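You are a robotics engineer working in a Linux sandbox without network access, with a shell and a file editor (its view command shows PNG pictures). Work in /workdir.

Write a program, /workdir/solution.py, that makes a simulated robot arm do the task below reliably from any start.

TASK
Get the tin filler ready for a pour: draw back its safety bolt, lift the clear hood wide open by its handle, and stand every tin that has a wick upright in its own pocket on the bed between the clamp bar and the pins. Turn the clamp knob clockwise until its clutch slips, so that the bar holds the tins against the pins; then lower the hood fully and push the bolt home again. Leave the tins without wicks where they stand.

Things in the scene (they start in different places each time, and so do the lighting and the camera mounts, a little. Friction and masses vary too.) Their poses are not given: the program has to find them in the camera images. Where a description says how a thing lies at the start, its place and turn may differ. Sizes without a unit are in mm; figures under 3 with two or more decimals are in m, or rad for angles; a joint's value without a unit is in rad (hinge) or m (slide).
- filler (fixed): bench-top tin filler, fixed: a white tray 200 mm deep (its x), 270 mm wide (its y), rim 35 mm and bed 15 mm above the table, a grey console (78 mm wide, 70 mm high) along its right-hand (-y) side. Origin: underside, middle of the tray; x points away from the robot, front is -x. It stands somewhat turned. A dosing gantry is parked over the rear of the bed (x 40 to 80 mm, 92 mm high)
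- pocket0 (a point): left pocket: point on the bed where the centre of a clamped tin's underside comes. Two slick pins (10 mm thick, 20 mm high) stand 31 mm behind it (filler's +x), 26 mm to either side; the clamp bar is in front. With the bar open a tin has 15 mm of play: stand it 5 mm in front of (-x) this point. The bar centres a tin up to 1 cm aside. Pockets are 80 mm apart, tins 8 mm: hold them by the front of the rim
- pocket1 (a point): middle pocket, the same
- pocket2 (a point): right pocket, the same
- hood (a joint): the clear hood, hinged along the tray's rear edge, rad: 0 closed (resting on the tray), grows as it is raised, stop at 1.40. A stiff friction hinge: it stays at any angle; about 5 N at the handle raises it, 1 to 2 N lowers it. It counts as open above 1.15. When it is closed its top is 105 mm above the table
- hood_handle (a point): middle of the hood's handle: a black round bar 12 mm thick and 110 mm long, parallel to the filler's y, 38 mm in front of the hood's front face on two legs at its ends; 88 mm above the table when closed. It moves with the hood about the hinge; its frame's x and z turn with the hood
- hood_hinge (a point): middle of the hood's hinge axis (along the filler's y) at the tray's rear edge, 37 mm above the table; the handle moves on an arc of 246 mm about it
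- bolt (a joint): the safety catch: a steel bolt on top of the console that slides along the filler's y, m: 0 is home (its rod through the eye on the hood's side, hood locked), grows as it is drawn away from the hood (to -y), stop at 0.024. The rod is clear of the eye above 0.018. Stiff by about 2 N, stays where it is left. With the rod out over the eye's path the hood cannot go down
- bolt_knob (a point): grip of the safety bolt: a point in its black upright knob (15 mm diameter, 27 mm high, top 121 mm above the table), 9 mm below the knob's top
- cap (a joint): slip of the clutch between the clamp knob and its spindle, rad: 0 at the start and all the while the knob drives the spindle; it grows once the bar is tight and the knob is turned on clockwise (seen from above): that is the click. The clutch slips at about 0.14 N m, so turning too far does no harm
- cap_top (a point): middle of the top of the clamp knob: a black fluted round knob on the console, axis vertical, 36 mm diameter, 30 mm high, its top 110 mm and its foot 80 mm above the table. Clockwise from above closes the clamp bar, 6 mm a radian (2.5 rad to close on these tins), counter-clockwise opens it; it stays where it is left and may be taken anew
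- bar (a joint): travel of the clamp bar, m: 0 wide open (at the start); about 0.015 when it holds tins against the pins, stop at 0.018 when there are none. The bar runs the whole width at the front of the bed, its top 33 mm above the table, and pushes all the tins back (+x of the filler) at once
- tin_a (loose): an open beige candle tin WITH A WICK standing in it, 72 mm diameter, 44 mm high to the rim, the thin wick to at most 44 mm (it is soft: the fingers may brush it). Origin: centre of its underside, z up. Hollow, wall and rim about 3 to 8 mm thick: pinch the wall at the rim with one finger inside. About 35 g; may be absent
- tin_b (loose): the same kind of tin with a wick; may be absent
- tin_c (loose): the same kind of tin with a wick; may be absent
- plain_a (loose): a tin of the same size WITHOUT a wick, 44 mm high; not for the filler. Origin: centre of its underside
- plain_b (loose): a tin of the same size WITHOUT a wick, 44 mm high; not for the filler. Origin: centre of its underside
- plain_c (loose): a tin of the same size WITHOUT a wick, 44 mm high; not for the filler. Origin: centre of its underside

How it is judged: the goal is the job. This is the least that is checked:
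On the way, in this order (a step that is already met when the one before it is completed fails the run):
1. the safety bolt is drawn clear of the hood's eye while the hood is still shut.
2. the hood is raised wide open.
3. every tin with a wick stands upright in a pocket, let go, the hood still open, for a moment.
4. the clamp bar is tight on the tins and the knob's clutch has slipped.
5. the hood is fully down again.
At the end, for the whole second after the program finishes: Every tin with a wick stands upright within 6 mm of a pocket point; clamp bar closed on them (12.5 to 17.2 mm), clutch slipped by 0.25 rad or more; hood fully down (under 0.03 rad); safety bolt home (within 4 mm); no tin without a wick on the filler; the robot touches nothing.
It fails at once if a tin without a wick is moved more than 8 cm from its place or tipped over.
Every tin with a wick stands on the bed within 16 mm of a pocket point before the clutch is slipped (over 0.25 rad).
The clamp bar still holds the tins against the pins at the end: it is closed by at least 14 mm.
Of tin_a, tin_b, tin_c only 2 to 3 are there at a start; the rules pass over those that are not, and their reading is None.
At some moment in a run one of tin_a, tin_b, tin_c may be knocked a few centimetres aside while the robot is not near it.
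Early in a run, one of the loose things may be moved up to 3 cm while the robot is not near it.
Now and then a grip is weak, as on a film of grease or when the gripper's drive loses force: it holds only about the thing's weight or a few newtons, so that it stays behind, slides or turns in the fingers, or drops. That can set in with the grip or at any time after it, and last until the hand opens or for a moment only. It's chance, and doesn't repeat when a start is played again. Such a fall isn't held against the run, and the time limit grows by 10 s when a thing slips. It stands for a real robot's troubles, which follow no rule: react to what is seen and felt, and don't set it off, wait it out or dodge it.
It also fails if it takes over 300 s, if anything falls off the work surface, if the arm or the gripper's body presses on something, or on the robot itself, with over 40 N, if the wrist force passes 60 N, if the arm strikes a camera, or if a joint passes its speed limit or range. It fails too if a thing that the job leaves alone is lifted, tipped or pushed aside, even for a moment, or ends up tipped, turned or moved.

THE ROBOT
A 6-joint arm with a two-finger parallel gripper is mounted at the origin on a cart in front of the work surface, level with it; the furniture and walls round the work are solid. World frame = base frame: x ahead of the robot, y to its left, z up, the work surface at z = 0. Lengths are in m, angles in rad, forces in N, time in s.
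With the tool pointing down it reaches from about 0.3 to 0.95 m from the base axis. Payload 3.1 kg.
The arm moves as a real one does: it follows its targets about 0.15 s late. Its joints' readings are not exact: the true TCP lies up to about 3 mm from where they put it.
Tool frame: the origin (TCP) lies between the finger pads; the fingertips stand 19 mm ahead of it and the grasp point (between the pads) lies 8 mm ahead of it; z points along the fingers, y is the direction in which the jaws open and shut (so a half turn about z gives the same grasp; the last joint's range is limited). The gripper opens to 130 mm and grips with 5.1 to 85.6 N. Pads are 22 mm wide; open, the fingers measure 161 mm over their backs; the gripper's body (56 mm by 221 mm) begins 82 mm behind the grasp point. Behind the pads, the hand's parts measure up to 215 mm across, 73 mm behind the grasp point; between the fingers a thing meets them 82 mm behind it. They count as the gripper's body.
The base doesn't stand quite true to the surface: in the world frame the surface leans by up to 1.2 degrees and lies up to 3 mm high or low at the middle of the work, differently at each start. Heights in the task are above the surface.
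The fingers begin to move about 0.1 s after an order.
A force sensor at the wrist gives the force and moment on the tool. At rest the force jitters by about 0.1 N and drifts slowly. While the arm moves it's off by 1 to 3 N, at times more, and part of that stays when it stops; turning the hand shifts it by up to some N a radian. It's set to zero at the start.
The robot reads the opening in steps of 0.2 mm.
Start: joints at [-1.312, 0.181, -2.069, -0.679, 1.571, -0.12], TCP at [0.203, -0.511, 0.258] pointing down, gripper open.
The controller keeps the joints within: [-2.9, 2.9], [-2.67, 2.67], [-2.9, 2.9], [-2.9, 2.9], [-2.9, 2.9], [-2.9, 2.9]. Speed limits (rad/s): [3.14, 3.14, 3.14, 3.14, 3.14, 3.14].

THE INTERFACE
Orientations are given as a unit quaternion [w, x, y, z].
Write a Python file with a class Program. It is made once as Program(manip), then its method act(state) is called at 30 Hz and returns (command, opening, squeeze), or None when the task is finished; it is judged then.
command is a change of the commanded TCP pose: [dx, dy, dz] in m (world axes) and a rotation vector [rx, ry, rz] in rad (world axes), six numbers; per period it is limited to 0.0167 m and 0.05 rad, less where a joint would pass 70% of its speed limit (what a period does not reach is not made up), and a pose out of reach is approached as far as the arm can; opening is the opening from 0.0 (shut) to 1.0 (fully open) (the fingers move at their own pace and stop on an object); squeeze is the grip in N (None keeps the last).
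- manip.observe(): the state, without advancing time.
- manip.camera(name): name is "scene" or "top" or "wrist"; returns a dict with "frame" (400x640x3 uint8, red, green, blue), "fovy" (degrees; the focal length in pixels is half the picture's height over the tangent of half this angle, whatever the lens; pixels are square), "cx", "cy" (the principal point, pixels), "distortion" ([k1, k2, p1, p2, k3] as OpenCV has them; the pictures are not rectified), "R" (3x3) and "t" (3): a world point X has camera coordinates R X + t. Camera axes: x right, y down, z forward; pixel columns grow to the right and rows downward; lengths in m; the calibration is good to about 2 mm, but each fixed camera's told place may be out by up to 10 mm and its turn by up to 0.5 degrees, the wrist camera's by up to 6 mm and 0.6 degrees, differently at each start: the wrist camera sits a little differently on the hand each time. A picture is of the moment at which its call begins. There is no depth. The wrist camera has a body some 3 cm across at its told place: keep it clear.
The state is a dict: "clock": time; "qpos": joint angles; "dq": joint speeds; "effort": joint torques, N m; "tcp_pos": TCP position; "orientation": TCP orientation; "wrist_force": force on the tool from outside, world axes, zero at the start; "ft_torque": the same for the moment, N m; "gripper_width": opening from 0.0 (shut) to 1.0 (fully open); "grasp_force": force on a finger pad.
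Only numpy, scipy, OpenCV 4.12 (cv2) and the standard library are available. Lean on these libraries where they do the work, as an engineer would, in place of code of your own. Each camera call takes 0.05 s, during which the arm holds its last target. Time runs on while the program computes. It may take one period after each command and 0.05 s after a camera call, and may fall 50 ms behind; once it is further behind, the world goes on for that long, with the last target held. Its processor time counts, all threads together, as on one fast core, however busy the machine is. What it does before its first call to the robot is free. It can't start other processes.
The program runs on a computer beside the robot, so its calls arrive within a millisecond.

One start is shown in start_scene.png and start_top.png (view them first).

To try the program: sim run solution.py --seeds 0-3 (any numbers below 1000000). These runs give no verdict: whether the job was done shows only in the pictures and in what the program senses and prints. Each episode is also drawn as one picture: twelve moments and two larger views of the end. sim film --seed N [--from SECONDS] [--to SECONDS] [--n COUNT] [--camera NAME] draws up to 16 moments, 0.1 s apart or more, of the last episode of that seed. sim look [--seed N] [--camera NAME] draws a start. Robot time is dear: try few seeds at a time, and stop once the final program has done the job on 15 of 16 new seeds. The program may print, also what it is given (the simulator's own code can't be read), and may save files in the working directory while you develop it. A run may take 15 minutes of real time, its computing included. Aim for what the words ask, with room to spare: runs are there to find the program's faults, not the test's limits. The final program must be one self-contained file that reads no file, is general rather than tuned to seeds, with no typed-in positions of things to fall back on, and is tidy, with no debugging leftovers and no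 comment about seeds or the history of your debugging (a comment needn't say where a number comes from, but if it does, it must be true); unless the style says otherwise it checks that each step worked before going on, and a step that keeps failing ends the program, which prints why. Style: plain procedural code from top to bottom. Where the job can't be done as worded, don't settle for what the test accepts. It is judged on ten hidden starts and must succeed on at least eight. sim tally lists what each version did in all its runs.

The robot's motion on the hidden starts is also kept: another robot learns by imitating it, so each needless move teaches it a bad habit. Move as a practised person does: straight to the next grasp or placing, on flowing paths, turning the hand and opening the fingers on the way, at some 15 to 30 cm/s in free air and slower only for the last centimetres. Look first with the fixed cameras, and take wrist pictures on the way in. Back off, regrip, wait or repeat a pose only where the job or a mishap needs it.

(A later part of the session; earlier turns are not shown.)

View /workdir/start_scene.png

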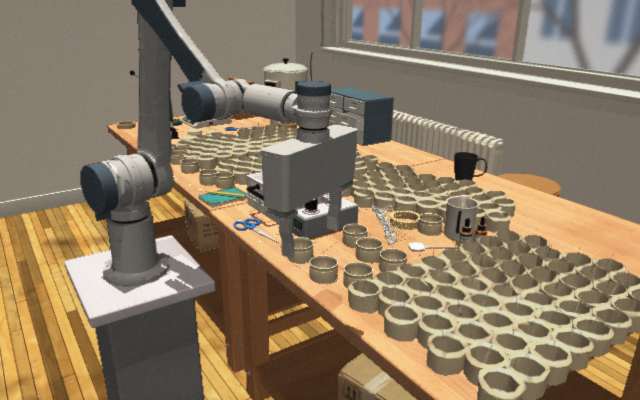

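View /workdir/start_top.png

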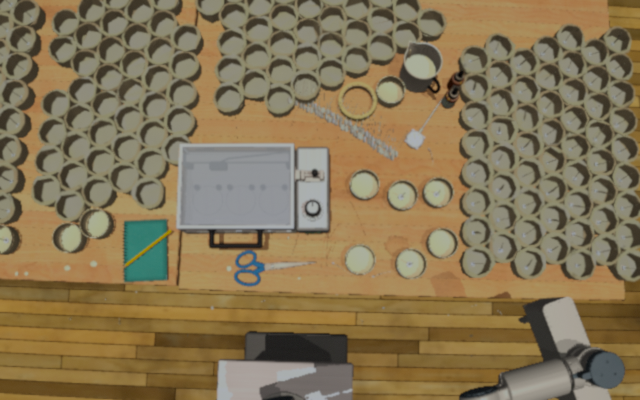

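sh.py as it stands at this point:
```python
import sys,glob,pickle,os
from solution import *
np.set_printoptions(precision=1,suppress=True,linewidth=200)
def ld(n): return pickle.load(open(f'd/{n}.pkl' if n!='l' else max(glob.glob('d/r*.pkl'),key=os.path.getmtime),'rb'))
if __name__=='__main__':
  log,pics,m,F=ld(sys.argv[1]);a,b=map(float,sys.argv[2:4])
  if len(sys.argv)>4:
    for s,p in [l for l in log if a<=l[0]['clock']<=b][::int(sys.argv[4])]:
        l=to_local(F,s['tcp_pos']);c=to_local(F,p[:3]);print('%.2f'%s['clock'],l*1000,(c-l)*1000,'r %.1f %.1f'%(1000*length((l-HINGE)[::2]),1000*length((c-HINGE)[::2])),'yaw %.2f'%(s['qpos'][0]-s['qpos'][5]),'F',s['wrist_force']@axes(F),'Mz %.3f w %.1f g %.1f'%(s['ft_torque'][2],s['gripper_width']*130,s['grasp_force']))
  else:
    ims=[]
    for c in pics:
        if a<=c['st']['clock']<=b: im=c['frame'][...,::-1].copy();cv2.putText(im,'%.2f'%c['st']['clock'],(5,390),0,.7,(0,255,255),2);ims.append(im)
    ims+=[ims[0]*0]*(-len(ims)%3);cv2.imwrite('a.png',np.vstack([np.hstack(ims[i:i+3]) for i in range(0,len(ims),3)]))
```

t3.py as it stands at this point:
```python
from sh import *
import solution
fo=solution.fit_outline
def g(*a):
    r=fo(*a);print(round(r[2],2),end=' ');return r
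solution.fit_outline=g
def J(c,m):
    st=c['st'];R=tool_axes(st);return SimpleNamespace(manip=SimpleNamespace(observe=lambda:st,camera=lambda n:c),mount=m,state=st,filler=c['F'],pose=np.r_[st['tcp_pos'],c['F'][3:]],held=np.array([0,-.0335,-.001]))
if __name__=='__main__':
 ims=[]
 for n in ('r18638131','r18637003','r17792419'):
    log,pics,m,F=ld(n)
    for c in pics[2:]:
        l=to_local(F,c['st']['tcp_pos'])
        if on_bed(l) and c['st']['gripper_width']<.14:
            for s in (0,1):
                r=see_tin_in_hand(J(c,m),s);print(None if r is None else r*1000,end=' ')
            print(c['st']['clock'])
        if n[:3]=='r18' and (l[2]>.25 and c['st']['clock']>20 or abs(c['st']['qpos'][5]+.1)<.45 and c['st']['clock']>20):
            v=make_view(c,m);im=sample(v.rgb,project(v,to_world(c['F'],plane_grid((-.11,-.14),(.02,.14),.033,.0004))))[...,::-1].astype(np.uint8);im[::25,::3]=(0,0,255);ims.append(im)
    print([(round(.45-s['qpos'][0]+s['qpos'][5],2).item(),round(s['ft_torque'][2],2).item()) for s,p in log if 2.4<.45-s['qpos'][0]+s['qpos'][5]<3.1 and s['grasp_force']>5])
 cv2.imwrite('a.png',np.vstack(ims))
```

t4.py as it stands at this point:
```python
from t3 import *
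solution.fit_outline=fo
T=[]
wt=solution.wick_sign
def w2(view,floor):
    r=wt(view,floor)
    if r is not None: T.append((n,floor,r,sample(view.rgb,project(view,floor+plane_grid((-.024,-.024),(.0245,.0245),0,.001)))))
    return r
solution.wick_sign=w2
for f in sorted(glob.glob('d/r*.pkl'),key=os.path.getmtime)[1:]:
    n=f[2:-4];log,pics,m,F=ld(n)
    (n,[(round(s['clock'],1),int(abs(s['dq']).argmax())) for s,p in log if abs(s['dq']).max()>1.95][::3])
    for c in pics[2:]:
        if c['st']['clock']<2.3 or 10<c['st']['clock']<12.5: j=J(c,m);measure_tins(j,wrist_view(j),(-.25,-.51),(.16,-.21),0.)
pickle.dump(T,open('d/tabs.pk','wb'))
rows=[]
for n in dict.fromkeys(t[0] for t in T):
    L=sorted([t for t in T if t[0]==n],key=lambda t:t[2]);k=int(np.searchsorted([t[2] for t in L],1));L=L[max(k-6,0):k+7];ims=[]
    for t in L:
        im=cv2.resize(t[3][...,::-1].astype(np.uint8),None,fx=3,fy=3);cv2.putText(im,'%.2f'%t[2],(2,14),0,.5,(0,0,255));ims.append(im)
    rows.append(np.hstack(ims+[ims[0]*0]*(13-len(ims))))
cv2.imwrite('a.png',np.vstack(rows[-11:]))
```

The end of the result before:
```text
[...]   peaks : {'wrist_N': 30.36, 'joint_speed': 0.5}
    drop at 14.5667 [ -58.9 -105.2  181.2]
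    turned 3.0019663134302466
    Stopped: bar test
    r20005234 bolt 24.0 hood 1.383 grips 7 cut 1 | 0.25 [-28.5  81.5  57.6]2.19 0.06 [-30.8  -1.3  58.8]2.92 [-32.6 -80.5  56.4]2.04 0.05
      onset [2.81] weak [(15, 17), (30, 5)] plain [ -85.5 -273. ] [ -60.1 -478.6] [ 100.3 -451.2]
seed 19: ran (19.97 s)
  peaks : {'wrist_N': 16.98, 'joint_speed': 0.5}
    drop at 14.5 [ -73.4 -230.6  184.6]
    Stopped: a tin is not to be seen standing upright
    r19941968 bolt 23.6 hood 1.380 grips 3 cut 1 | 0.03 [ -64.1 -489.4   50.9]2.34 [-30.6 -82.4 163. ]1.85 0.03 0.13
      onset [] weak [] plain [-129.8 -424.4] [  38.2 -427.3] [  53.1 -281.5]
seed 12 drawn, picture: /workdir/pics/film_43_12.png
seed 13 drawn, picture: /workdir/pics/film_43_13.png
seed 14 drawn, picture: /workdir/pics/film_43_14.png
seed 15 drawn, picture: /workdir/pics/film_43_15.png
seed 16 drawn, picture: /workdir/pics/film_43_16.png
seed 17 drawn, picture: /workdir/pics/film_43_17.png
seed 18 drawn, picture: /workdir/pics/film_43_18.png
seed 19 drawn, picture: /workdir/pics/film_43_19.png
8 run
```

```bash
cd /workdir; python3 - <<'E'
from sh import *
ims=[]
for n,a,b in (('r19880250',14.5,19),('r19880250',30,40),('r19818835',14.3,20),('r19852915',14.4,20),('r19941968',14.5,20)):
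    L=[c for c in ld(n)[1] if a<c['st']['clock']<b][:3]
    for c in L: im=c['frame'][...,::-1].copy();cv2.putText(im,n+' %.2f'%c['st']['clock'],(5,390),0,.7,(0,255,255),2);ims.append(im)
    ims+=[ims[0]*0]*(-len(ims)%3)
cv2.imwrite('a.png',np.vstack([np.hstack(ims[i:i+3]) for i in range(0,len(ims),3)]))
P=[c['frame'][200:400,240:506,::-1] for c in ld('r20005234')[1][-4:]]
cv2.imwrite('b.png',np.vstack([cv2.imread(f) for f in sorted(glob.glob('d/bar*.png'))]+[cv2.resize(np.hstack(P),(1600,300))]))
E
grep '<\|see_tin_in' d/r19880250.txt | tail -n +10| cut -c1-100; echo;  grep '<\|see_tin_in' d/r19949680.txt | tail -n +10| cut -c1-100; tail -6 d/r19852915.txt; tail -16 d/r20005234.txt
```

View /workdir/a.png

View /workdir/b.png

```text
13.40 < grip 0.005264611136677404 tcp [-169.9 -275.3   42.6] F [0.7 0.3 1.1]
13.40 < pick_tin True tcp [-169.9 -275.3   42.6] F [0.7 0.3 1.1]
15.17 < travel False tcp [-72.1 -92.7 178.4] F [0.5 0.8 0.1]
15.47 < place_tin None tcp [-70.9 -92.8 178.7] F [0.6 0.6 0. ]
16.18 < travel True tcp [-65.3 -29.9 215.1] F [1.  1.  0.6]
16.25 < search_tin None tcp [-65.1 -25.4 217.8] F [0.4 1.1 0.3]
16.67 < travel False tcp [-85.2 -25.4 211.2] F [1.7 0.9 0.8]
16.67 < pick_tin False tcp [-85.2 -25.4 211.2] F [1.7 0.9 0.8]
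18.97 < travel True tcp [-148.6 -376.4   49.6] F [ 0.7  0.2 -0.6]
19.33 < grip 0.004825893541954288 tcp [-148.5 -375.3   42.7] F [0.3 0.7 1.5]
19.33 < pick_tin True tcp [-148.5 -375.3   42.7] F [0.3 0.7 1.5]
21.20  fit see_tin_in_hand [-37.5 -93.9 177.3] 0.97
22.02 < travel True tcp [-63.8 -79.5  61.9] F [ 0.6  0.6 -0.5]
22.45  fit see_tin_in_hand [-30.5 -79.7  59.2] 0.83
22.45 < place_tin None tcp [-63.3 -81.7  58.2] F [0.6 0.7 0.2]
25.25 < travel True tcp [-138.6 -488.9   48.8] F [ 0.4  0.5 -0.3]
25.58 < grip 0.005483969934038964 tcp [-137.7 -488.1   42.5] F [0.1 0.6 1.2]
25.58 < pick_tin True tcp [-137.7 -488.1   42.5] F [0.1 0.6 1.2]
28.12  fit see_tin_in_hand [-35.8 -15.2 177.8] 1.0
28.93 < travel True tcp [-63.7   0.8  62. ] F [ 0.6  0.4 -0.6]
29.37  fit see_tin_in_hand [-30.6   0.2  59.2] 0.89
29.37 < place_tin None tcp [-63.   -1.2  58.2] F [ 0.5  0.4 -0.3]
30.72 < travel False tcp [-205.9  -24.6  127.2] F [0.1 0.4 0.9]
30.72 < pick_tin False tcp [-205.9  -24.6  127.2] F [0.1 0.4 0.9]
31.90 < travel True tcp [-155.8   19.2  217.4] F [ 0.3  0.6 -0.1]
31.97 < search_tin None tcp [-153.3   21.   218.9] F [ 0.6  0.9 -0.1]
32.63 < travel False tcp [-183.     4.   186.8] F [1.5 0.7 0.9]
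32.63 < pick_tin False tcp [-183.     4.   186.8] F [1.5 0.7 0.9]
33.32 < travel False tcp [-211.8  -11.1  122.5] F [0.4 1.3 0.4]
33.32 < pick_tin False tcp [-211.8  -11.1  122.5] F [0.4 1.3 0.4]
34.67 < travel True tcp [-154.7   23.1  217.6] F [0.9 1.  0.1]
34.70 < search_tin None tcp [-153.6   24.   218.3] F [0.6 1.1 0.1]
36.30 < travel True tcp [-227.2  -22.4   49.6] F [ 1.1  1.  -0.1]
36.70 < grip 0.0004387175947231171 tcp [-227.3  -20.5   43.9] F [ 0.9  1.1 -0.1]
36.70 < pick_tin False tcp [-227.3  -20.5   43.9] F [ 0.9  1.1 -0.1]
38.00 < travel True tcp [-225.7  -18.9   49.5] F [ 1.3  1.3 -0.5]
38.40 < grip 0.0004387175947231171 tcp [-222.6  -17.5   44. ] F [ 1.4  1.  -0.3]
38.40 < pick_tin False tcp [-222.6  -17.5   44. ] F [ 1.4  1.  -0.3]

12.83 < grip 0.005264611136677404 tcp [ -35.5 -267.5   42.9] F [0.1 0.1 1.6]
12.83 < pick_tin True tcp [ -35.5 -267.5   42.9] F [0.1 0.1 1.6]
14.30  fit see_tin_in_hand [ -37.7 -100.9  175.8] 0.45
14.78 < travel False tcp [-63.3 -81.  125.6] F [ 0.4  0.2 -0. ]
15.12 < place_tin None tcp [-63.4 -80.1 124.6] F [0.5 0.2 0.2]
16.00 < travel True tcp [-65.6 -18.4 213.6] F [0.8 1.2 0.4]
16.10 < search_tin None tcp [-65.6 -12.5 217.4] F [0.5 0.6 0.3]
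17.37 < travel True tcp [-70.5   5.4  65.3] F [ 0.7 -0.  -0.2]
17.70 < grip 0.005483969934038964 tcp [-71.2   5.4  58.6] F [0.  0.2 1.6]
17.70 < pick_tin True tcp [-71.2   5.4  58.6] F [0.  0.2 1.6]
18.73  fit see_tin_in_hand [-31.7 -63.  177.8] 0.95
19.55 < travel True tcp [-63.3 -79.9  61.9] F [ 0.4 -0.1 -0.4]
19.92  fit see_tin_in_hand [-30.  -79.3  59.3] 0.83
19.92 < place_tin None tcp [-63.2 -80.6  58.2] F [ 0.3 -0.1  0.1]
22.32 < travel True tcp [-153.9 -367.5   48.5] F [ 0.2 -0.   0.1]
22.65 < grip 0.005483969934038964 tcp [-153.3 -366.9   42.3] F [0.2 0.2 1.8]
22.65 < pick_tin True tcp [-153.3 -366.9   42.3] F [0.2 0.2 1.8]
24.78  fit see_tin_in_hand [-36.8 -18.4 177.1] 0.95
25.60 < travel True tcp [-62.9  -1.5  62. ] F [ 0.6  0.  -0.2]
26.10  fit see_tin_in_hand [-29.2  -0.3  59.7] 0.96
26.10 < place_tin None tcp [-62.5  -1.   58.5] F [ 0.4 -0.1  0.6]
27.62 < travel False tcp [ -46.4 -107.7  157.7] F [-0.1  1.2  0.5]
27.62 < pick_tin False tcp [ -46.4 -107.7  157.7] F [-0.1  1.2  0.5]
29.05 < travel True tcp [  26.2 -345.6  220.3] F [ 0.6 -0.9  1.3]
29.12 < search_tin None tcp [  27.9 -350.2  220.7] F [ 0.5 -0.9  0.6]
30.55 < travel True tcp [  17.  -425.6   48.7] F [0.5 0.  0.1]
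30.88 < grip 0.004167817149869613 tcp [  17.  -425.7   43.1] F [ 0.4 -0.1  0.6]
30.88 < pick_tin True tcp [  17.  -425.7   43.1] F [ 0.4 -0.1  0.6]
33.48  fit see_tin_in_hand [-27.1  60.3 179.1] 0.74
34.30 < travel True tcp [-63.7  79.8  62.4] F [ 0.5  0.  -0.4]
34.67  fit see_tin_in_hand [-30.   79.9  59.5] 0.89
34.67 < place_tin None tcp [-63.9  80.2  58.3] F [0.6 0.2 0.4]
37.45 < travel True tcp [ -57.1 -172.8  114.2] F [-0.1 -1.1 -0.3]
38.15 < grip 0.03553612517257248 tcp [ -57.5 -174.4  107.1] F [-0.7 -1.   0.6]
41.08 < travel True tcp [ -56.5 -173.9  107.1] F [ 1.2  1.9 -0. ]
41.68 < close_clamp None tcp [ -55.7 -176.5  107.7] F [ 0.9 -0.6  0.5]
44.83 < travel True tcp [ -56.4 -175.3  107.3] F [-0.5 -1.1  0.4]
[0.11, 0.05, 0.1]
[1.47, 1.83, 1.05, 3.9]
[0.32, 0.41, 1.29]
[0.06, 0.1, 0.31, 0.02]
[1.25, 0.72, 0.26, 1.99]
[0.03, 0.03, 0.01]
40.80  fit measure_tins [-32.6 -80.5  56.4] 0.78
41.22 < travel True tcp [ -56.6 -173.2  114.4] F [ 1.1 -1.5 -0.8]
41.52 > close_clamp
41.52 > grip
41.88 < grip 0.03553612517257248 tcp [ -57.  -175.1  107.3] F [ 4.4 -2.7 -1.1]
41.88 > travel
44.82 < travel True tcp [ -57.5 -176.1  107.3] F [ 3.6 -0.3  1.1]
45.42 < close_clamp None tcp [ -58.5 -173.2  107.3] F [ 1.9  0.3 -0.1]
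45.42 > travel
48.57 < travel True tcp [ -58.7 -174.2  107.6] F [ 0.7 -1.6 -0. ]
[0.07, 0.25, 0.29, 0.3, 0.44, 0.03, 0.39, 0.08, 0.04, 0.26, 0.04]
[1.51, 1.86, 2.69, 5.34, 3.07, 1.47, 2.52, 1.86]
[0.29, 0.06, 0.04, 0.03, 0.04, 0.28, 0.4, 0.07]
[2.92, 3.42, 1.59, 3.39, 4.58, 2.1, 2.05]
[2.39, 3.28, 3.65, 1.51, 1.96, 1.98, 2.01, 2.0, 2.04, 3.81, 5.18]
[0.06, 0.07, 0.03, 0.04]
```

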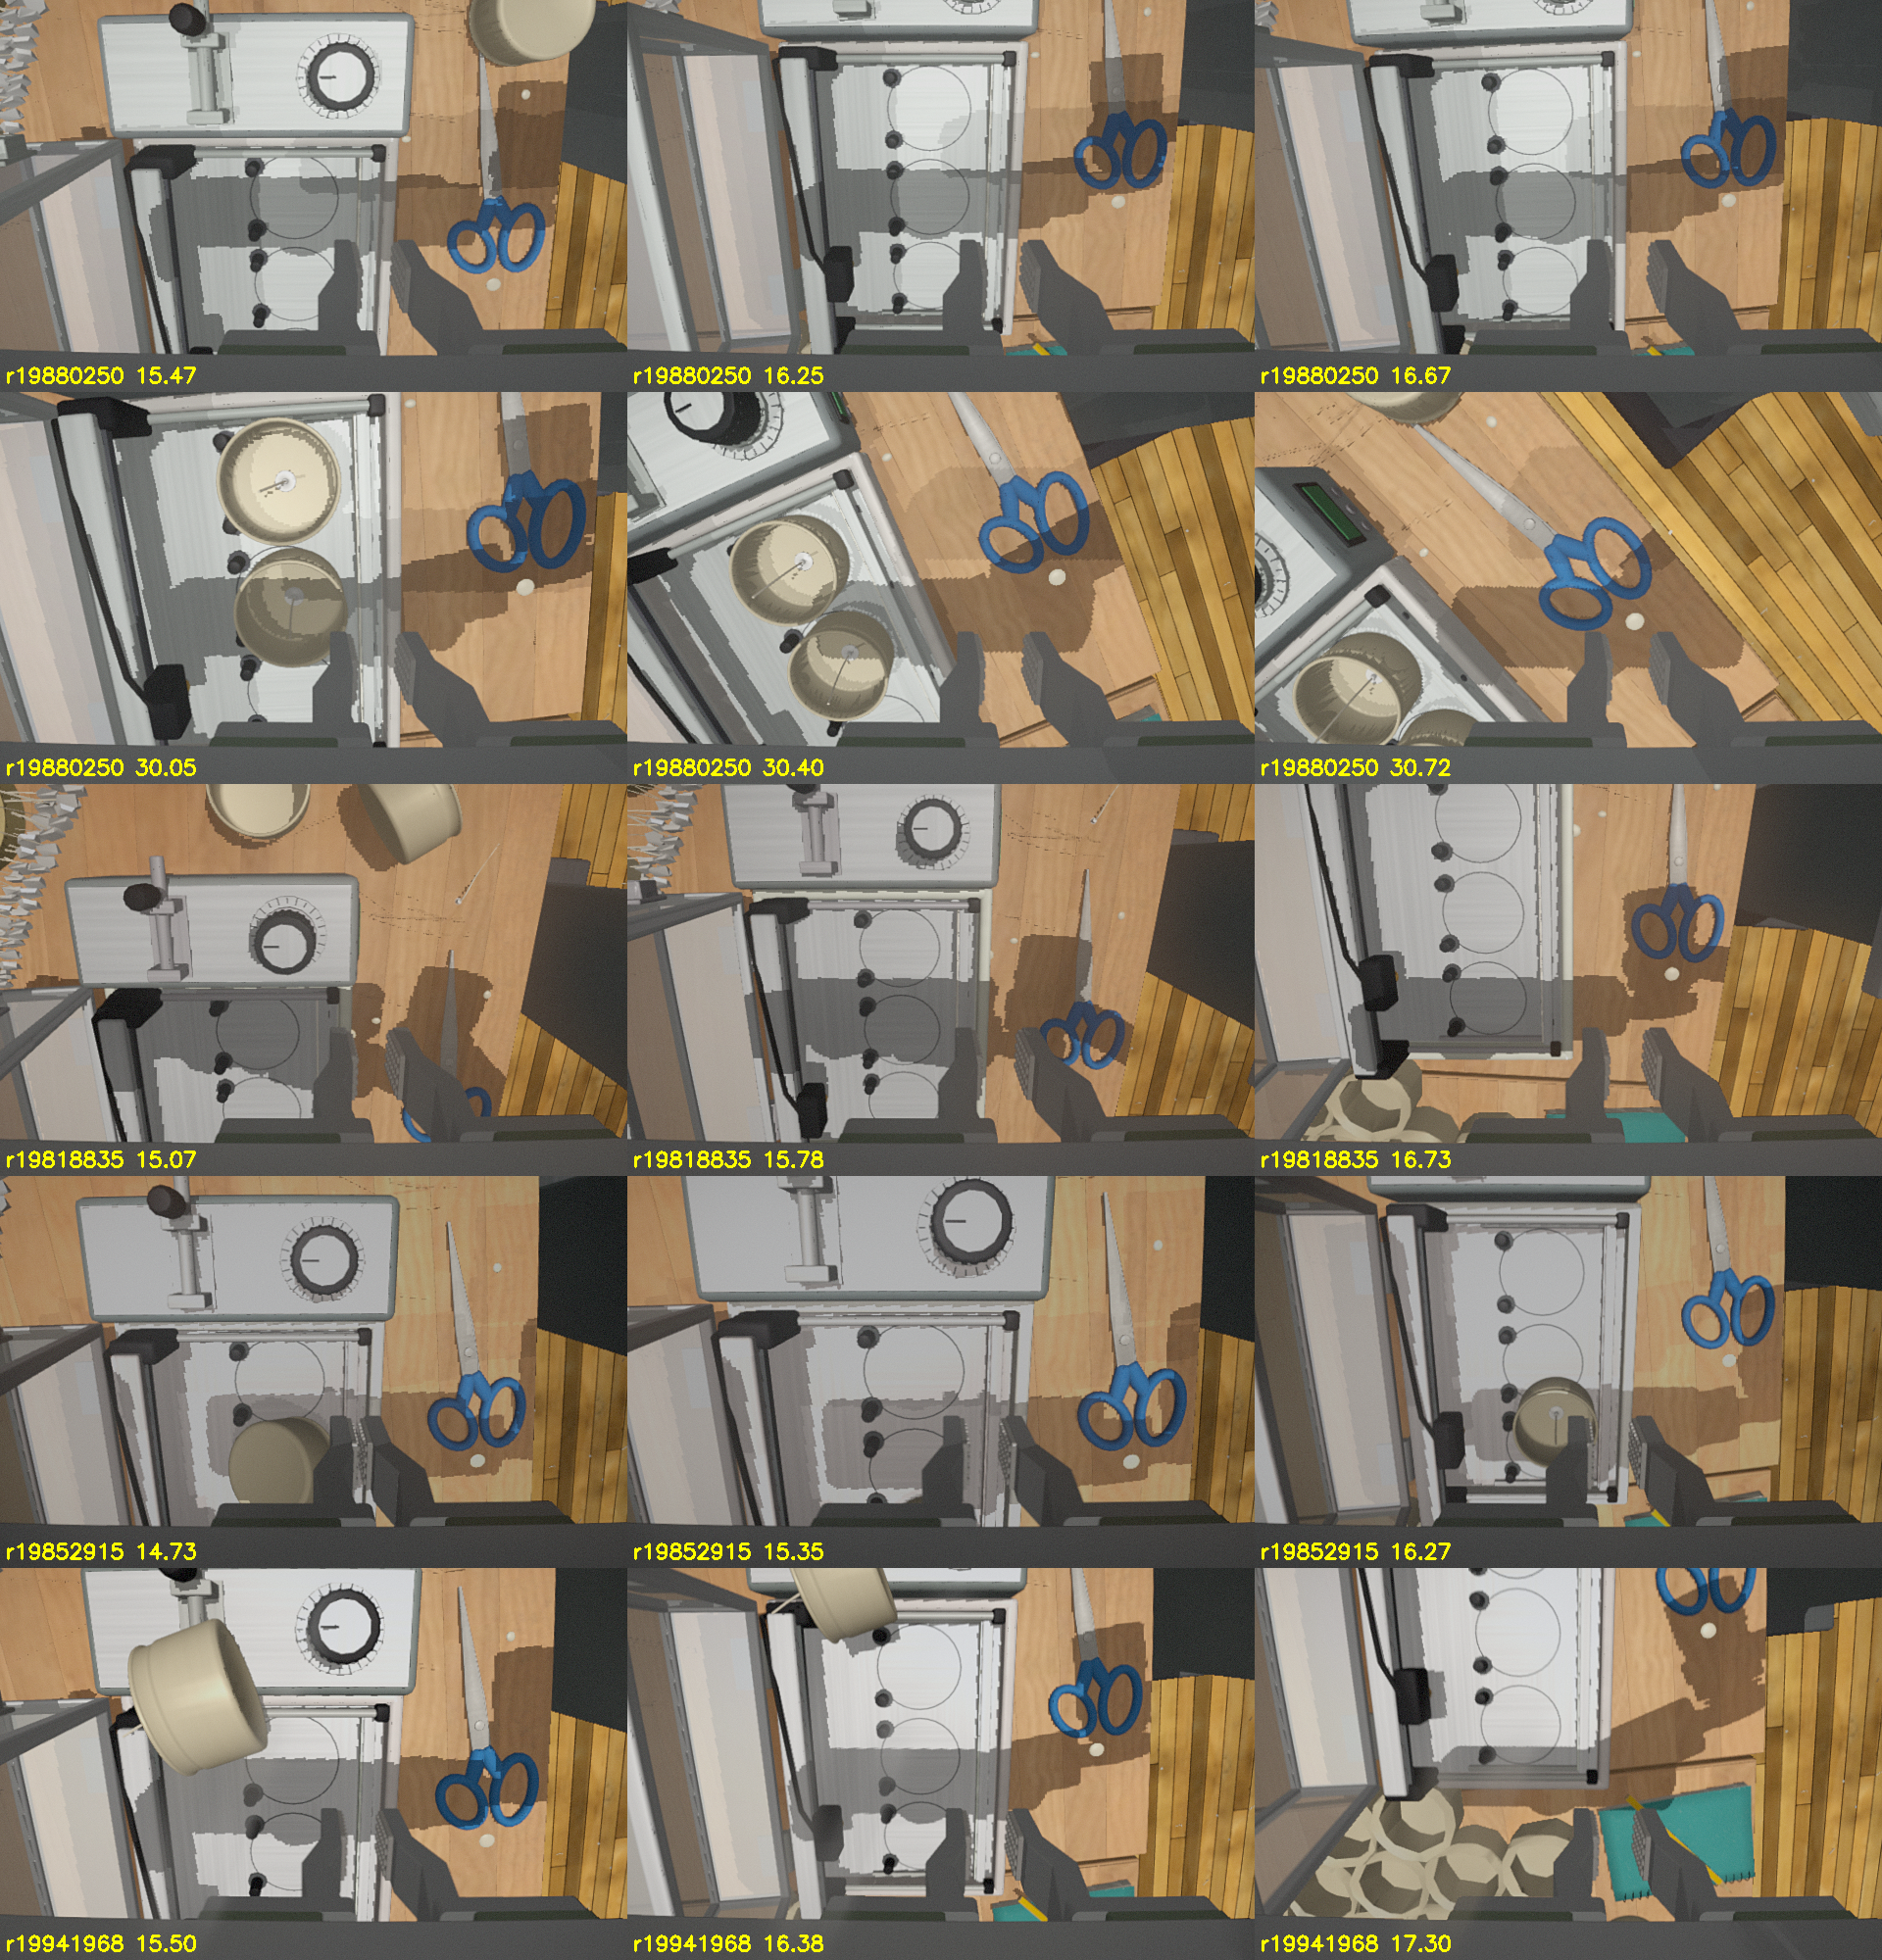

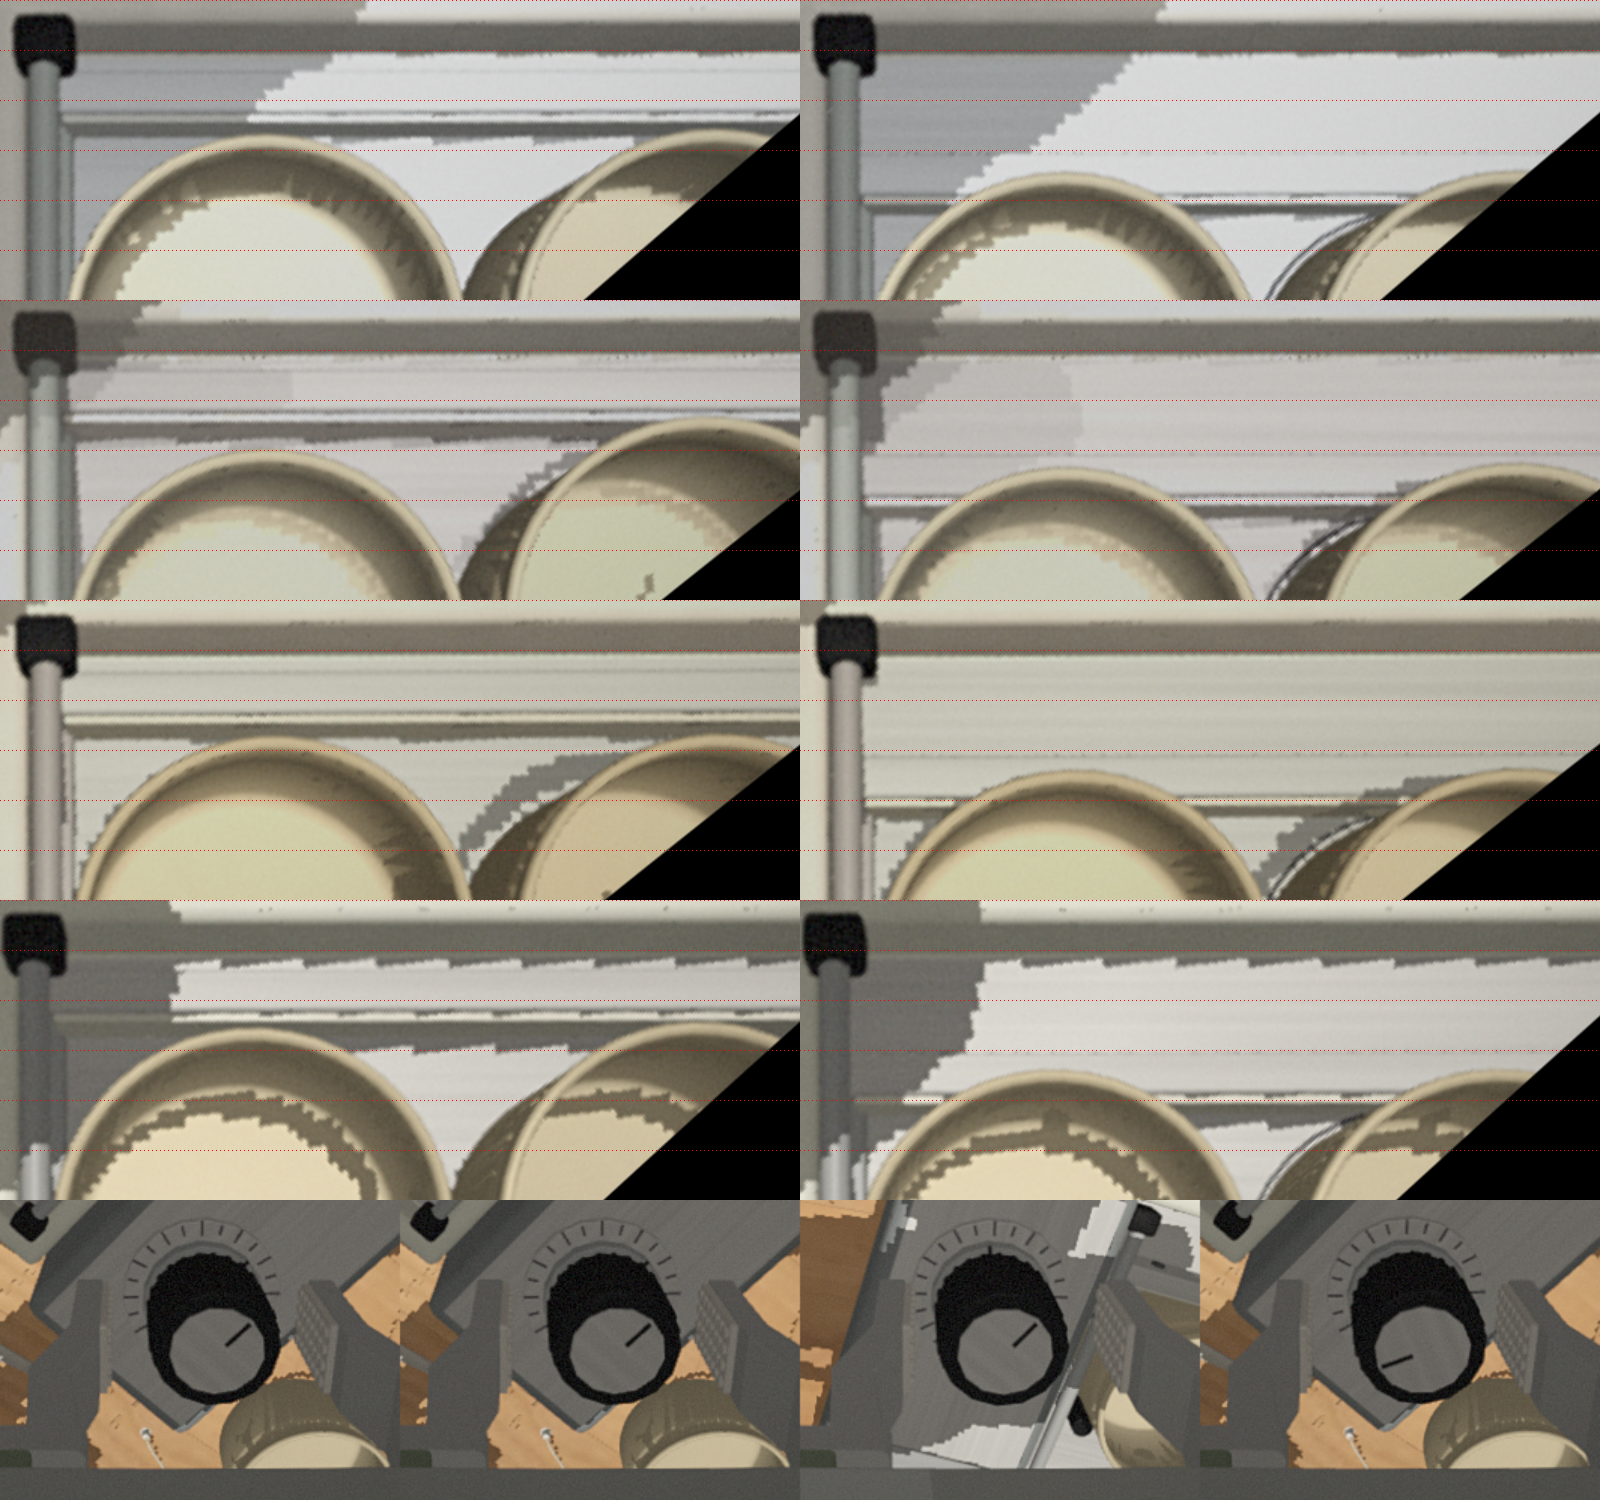

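```bash
cd /workdir; python3 sh.py r19852915 1 13; cp a.png b.png; python3 - <<'E'
from t3 import *
solution.fit_outline=fo
for f in sorted(glob.glob('d/r*.pkl'),key=os.path.getmtime)[5:]:
    n=f[2:-4];log,pics,m,F=ld(n);A=[]
    for c in pics[2:]:
        if c['st']['clock']<2.3 or 10<c['st']['clock']<12.5:
            j=J(c,m);v=wrist_view(j)
            for r,s in measure_tins(j,v,(-.25,-.51),(.16,-.21),0.):
                for rad in (.03,.05):
                    px=project(v,r+rad*spokes(40));L=np.log(sample(v.rgb,px)+1)[sample(v.clear,px)>.99];A.append(np.median(-np.diff(L),0))
    A=np.array(A).reshape(-1,4)*100
    s=max(log,key=lambda l:length(l[0]['wrist_force']))[0]
    print(n,A[:,:2].min(0),A[:,:2].max(0),'wood',np.percentile(A[:,2:],20,axis=0),'Fmax',round(s['clock'],1),to_local(F,s['tcp_pos'])*1000,s['wrist_force'])
E
```

View /workdir/b.png

```text
r18637003 [ 5.2 17.4] [ 7.6 20.1] wood [23.4 32.7] Fmax 7.6 [-93.2   2.2 190.4] [-15.   -1.7   4.2]
r18638131 [ 4.7 14.7] [ 6.8 19.8] wood [21.9 31.2] Fmax 7.7 [-89.2   0.4 195.8] [-17.1  -6.7   5.9]
r18942124 [0.6 6.3] [ 8.8 19.8] wood [20.4 31.6] Fmax 25.4 [109.9  -0.8 286.8] [  1.1   0.2 -15.4]
r18981140 [ 2.8 16.9] [ 8.6 22.5] wood [20.6 33.5] Fmax 7.8 [-93.9   1.5 189.6] [-15.8  -2.9   6.4]
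r19002278 [ 1.1 12.4] [ 9.4 21.1] wood [19.8 31.4] Fmax 45.6 [  22.3 -203.2  120.1] [17.2  2.2 -9.1]
r19041427 [ 2.3 15.1] [ 7.9 19.8] wood [23.9 31.9] Fmax 7.8 [-93.3   1.6 189.7] [-19.8  -4.5   7.1]
r19091704 [ 0.5 14.6] [11.9 25.5] wood [24.3 37.8] Fmax 7.8 [-93.8   2.4 190.1] [-14.1  -1.6   4.8]
r19111198 [ 7.2 20.5] [ 9.2 23.8] wood [25.9 37.3] Fmax 31.6 [110.7  -0.6 286.8] [ -0.6   0.7 -13.9]
r19127277 [ 4.6 15.5] [10.1 21. ] wood [23.5 32. ] Fmax 36.5 [  22.  -202.8  119.9] [11.4 -1.9 -5.3]
r19156659 [ 7.  15.8] [ 8.3 18.1] wood [23.5 30.6] Fmax 3.4 [  22.5 -179.9  119.8] [  8.5  -1.8 -11.3]
r19673718 [0.6 6.3] [ 6.1 19.6] wood [22.5 32.9] Fmax 7.7 [-97.    1.4 185.9] [-12.2  -1.1   3.1]
r19818835 [ 5.  16.3] [11.8 21.6] wood [23.8 32.4] Fmax 7.8 [-94.4  -0.8 191.2] [-13.4  -2.5   2.7]
r19852915 [0.5 4.1] [ 8.7 20. ] wood [19.8 31.2] Fmax 7.8 [-95.8  -0.1 190.5] [-20.3  -2.9   8.4]
r19871226 [0.  6.4] [ 5.7 17.1] wood [20.7 29.2] Fmax 7.9 [-89.9   1.4 195.7] [-13.8  -3.3   3.3]
r19880250 [ 4.5 13.6] [ 7.3 18.9] wood [21.2 29.2] Fmax 7.2 [-140.6    0.2   90.9] [ 9.6  3.8 -8.6]
r19914620 [ 7.7 21. ] [10.5 26.5] wood [25.1 37.9] Fmax 27.2 [ -46.9 -115.   156.6] [-34.6  11.4   3.6]
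r19933450 [ 5.3 16.3] [11.3 21.9] wood [22.  31.7] Fmax 18.1 [-58.9 -79.6  60.9] [-5.   0.4 17.7]
r19941968 [ 5.1 15.4] [11.4 21.5] wood [21.8 31. ] Fmax 7.9 [-91.3  -0.1 195.5] [-17.5  -2.5   5.5]
r19949680 [ 7.7 21. ] [10.5 26.5] wood [25.1 37.9] Fmax 27.2 [ -46.1 -120.4  154.5] [-37.6   8.7   1.5]
r20005234 [ 6.8 19.2] [ 9.1 22.7] wood [23.9 34.9] Fmax 15.5 [-59.1 -81.8  76.6] [-7.3  0.  29.3]
```

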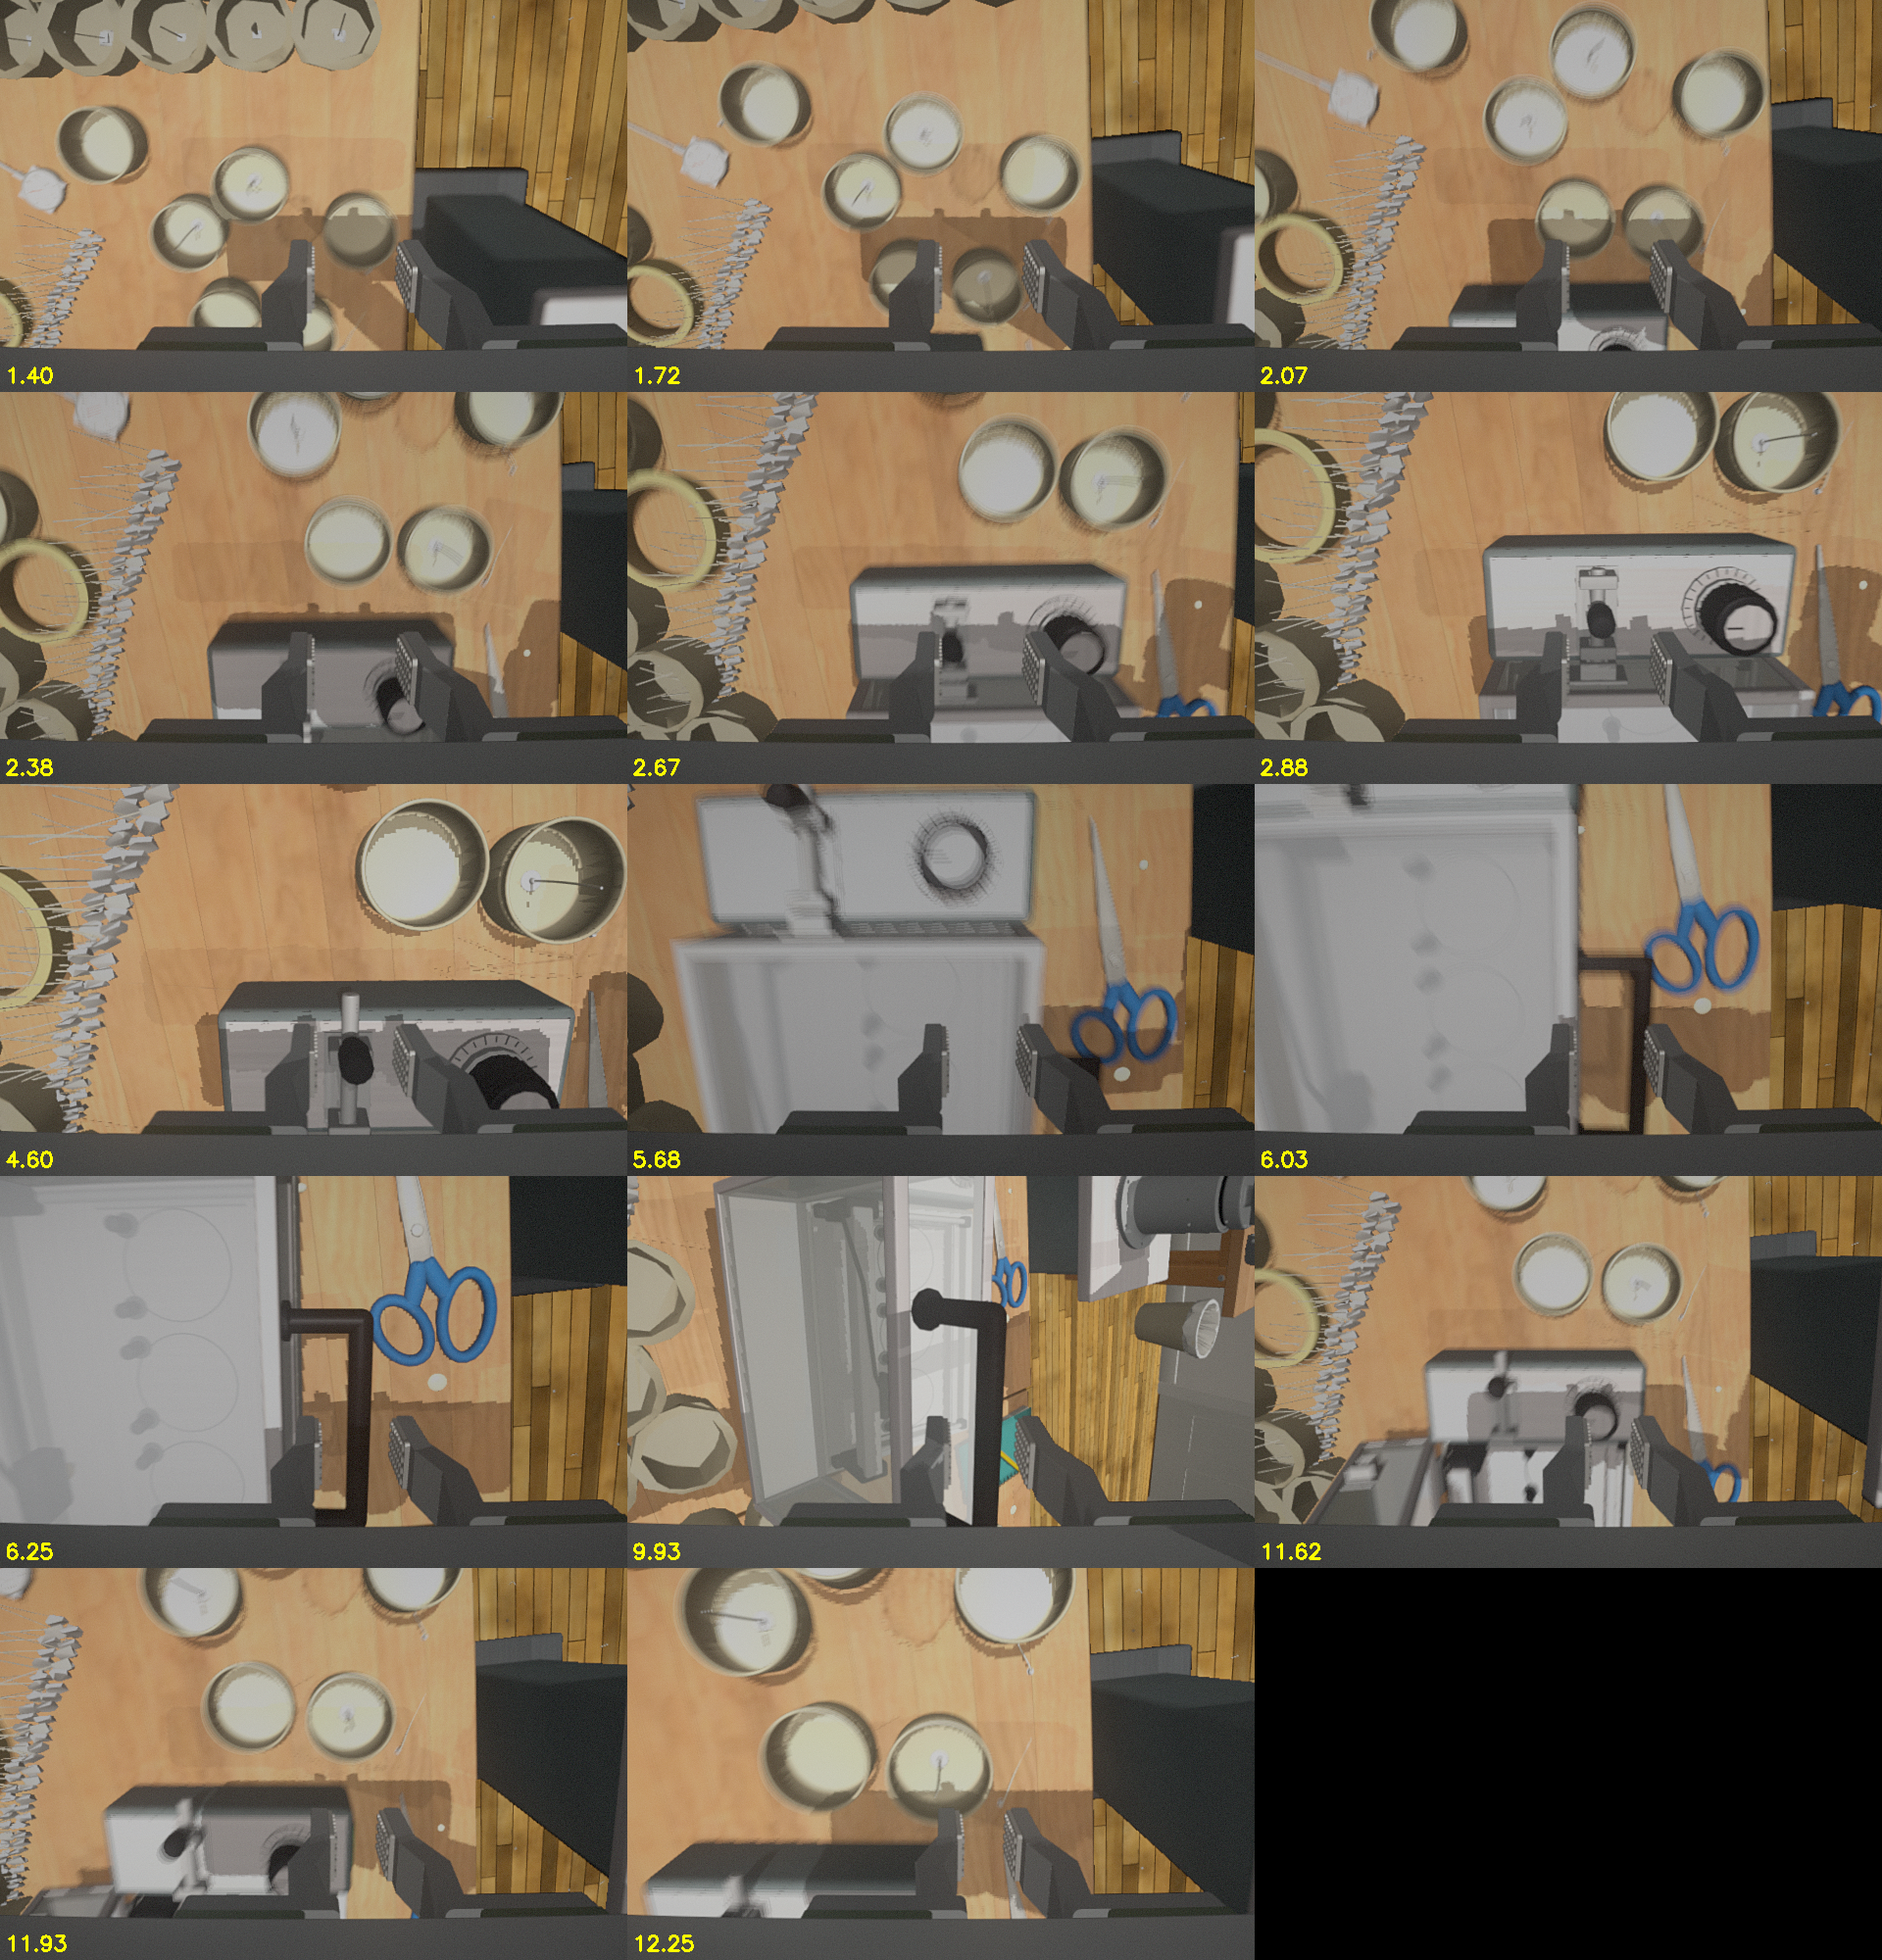

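```bash
cd /workdir; sed -i "s/ or 10<c\['st'\]\['clock'\]<12.5/ or 10<c['st']['clock']<28 and c['st']['gripper_width']>.14/" t4.py; python3 t4.py; cat > t6.py <<'E'
from sh import *
T=pickle.load(open('d/tabs.pk','rb'))
lab=np.array([max(u[2] for u in T if u[0]==t[0] and length(u[1]-t[1])<.012)>1 for t in T])
radius=length(plane_grid((-0.024, -0.024), (0.0245, 0.0245), 0, 0.001))
def feats(rgb):
    rgb=rgb+1
    blue = cv2.blur(np.log(rgb[..., 2] / rgb[..., 1]), (3, 3))
    spot = cv2.morphologyEx(blue, cv2.MORPH_TOPHAT, cv2.getStructuringElement(cv2.MORPH_ELLIPSE, (17, 17)))
    o=[np.median(spot[radius<.006])]
    for sg,m,k,p in ((0,9,7,97),(.9,13,5,95),(1.1,17,5,92),(1.1,17,3,92)):
        g=cv2.GaussianBlur(rgb[...,1],(0,0),sg) if sg else rgb[...,1]
        gr=cv2.medianBlur((g-1).astype(np.uint8),m);l=(gr-g-cv2.morphologyEx(gr,cv2.MORPH_GRADIENT,np.ones((k,k))))/(gr+1.)
        o.append(max(np.percentile(l[radius<.008],p),0))
    g=cv2.GaussianBlur(rgb[...,1],(0,0),1.);ring=g[abs(radius-.012)<.002]
    o.append(max(np.percentile(ring,20)-np.percentile(g[radius<.007],8)-(np.percentile(ring,80)-np.percentile(ring,20)),0)/np.median(ring))
    return o
Fe=np.array([feats(t[3]) for t in T])*100
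print(lab.sum(),(~lab).sum())
for k in range(Fe.shape[1]): print(k,np.sort(Fe[~lab,k])[-8:])
old=np.array([t[2] for t in T]);w=np.where(lab)[0][np.argsort(old[lab])[:13]];print(Fe[w])
rows=[w]+[np.where(~lab)[0][np.argsort(-Fe[~lab,k])[:13]] for k in (0,1,2,3,5)]
cv2.imwrite('a.png',cv2.resize(np.vstack([np.hstack([T[i][3][...,::-1].astype(np.uint8) for i in r]) for r in rows]),None,fx=3,fy=3))
E
python3 t6.py
```

View /workdir/a.png

```text
306 383
0 [1.4 1.5 1.5 1.6 1.8 2.1 2.2 2.8]
1 [1.  1.1 1.1 1.1 1.7 1.9 1.9 1.9]
2 [0.  0.  0.  0.  0.  0.5 0.7 1.2]
3 [ 0.   0.6  0.6  1.1  1.7  4.5 12.8 12.8]
4 [ 1.   1.5  3.3  3.9  6.  12.6 20.6 20.6]
5 [0.  0.  0.  0.  0.  0.  0.  0.4]
[[ 1.2  0.7  3.2  5.4  5.6  8.2]
 [ 1.5  1.9  5.8  7.   7.4  8.9]
 [ 3.6  0.1  2.8  5.6  6.4  9.6]
 [ 4.6  0.1  3.   2.9  3.1  2.7]
 [ 7.6  0.   3.4  5.3  6.   6.9]
 [ 0.3  8.1  9.9  8.9  9.4 12.2]
 [ 5.   3.8  4.2  2.   2.1  0. ]
 [ 6.4  2.7  5.3  4.4  4.9  0. ]
 [ 9.6  0.   0.   0.   0.   0. ]
 [10.4  0.   0.   0.   0.   0. ]
 [10.5  0.   0.   0.   0.   0. ]
 [10.7  0.   0.   0.   0.   0. ]
 [11.   0.   0.   0.   0.   0. ]]
```

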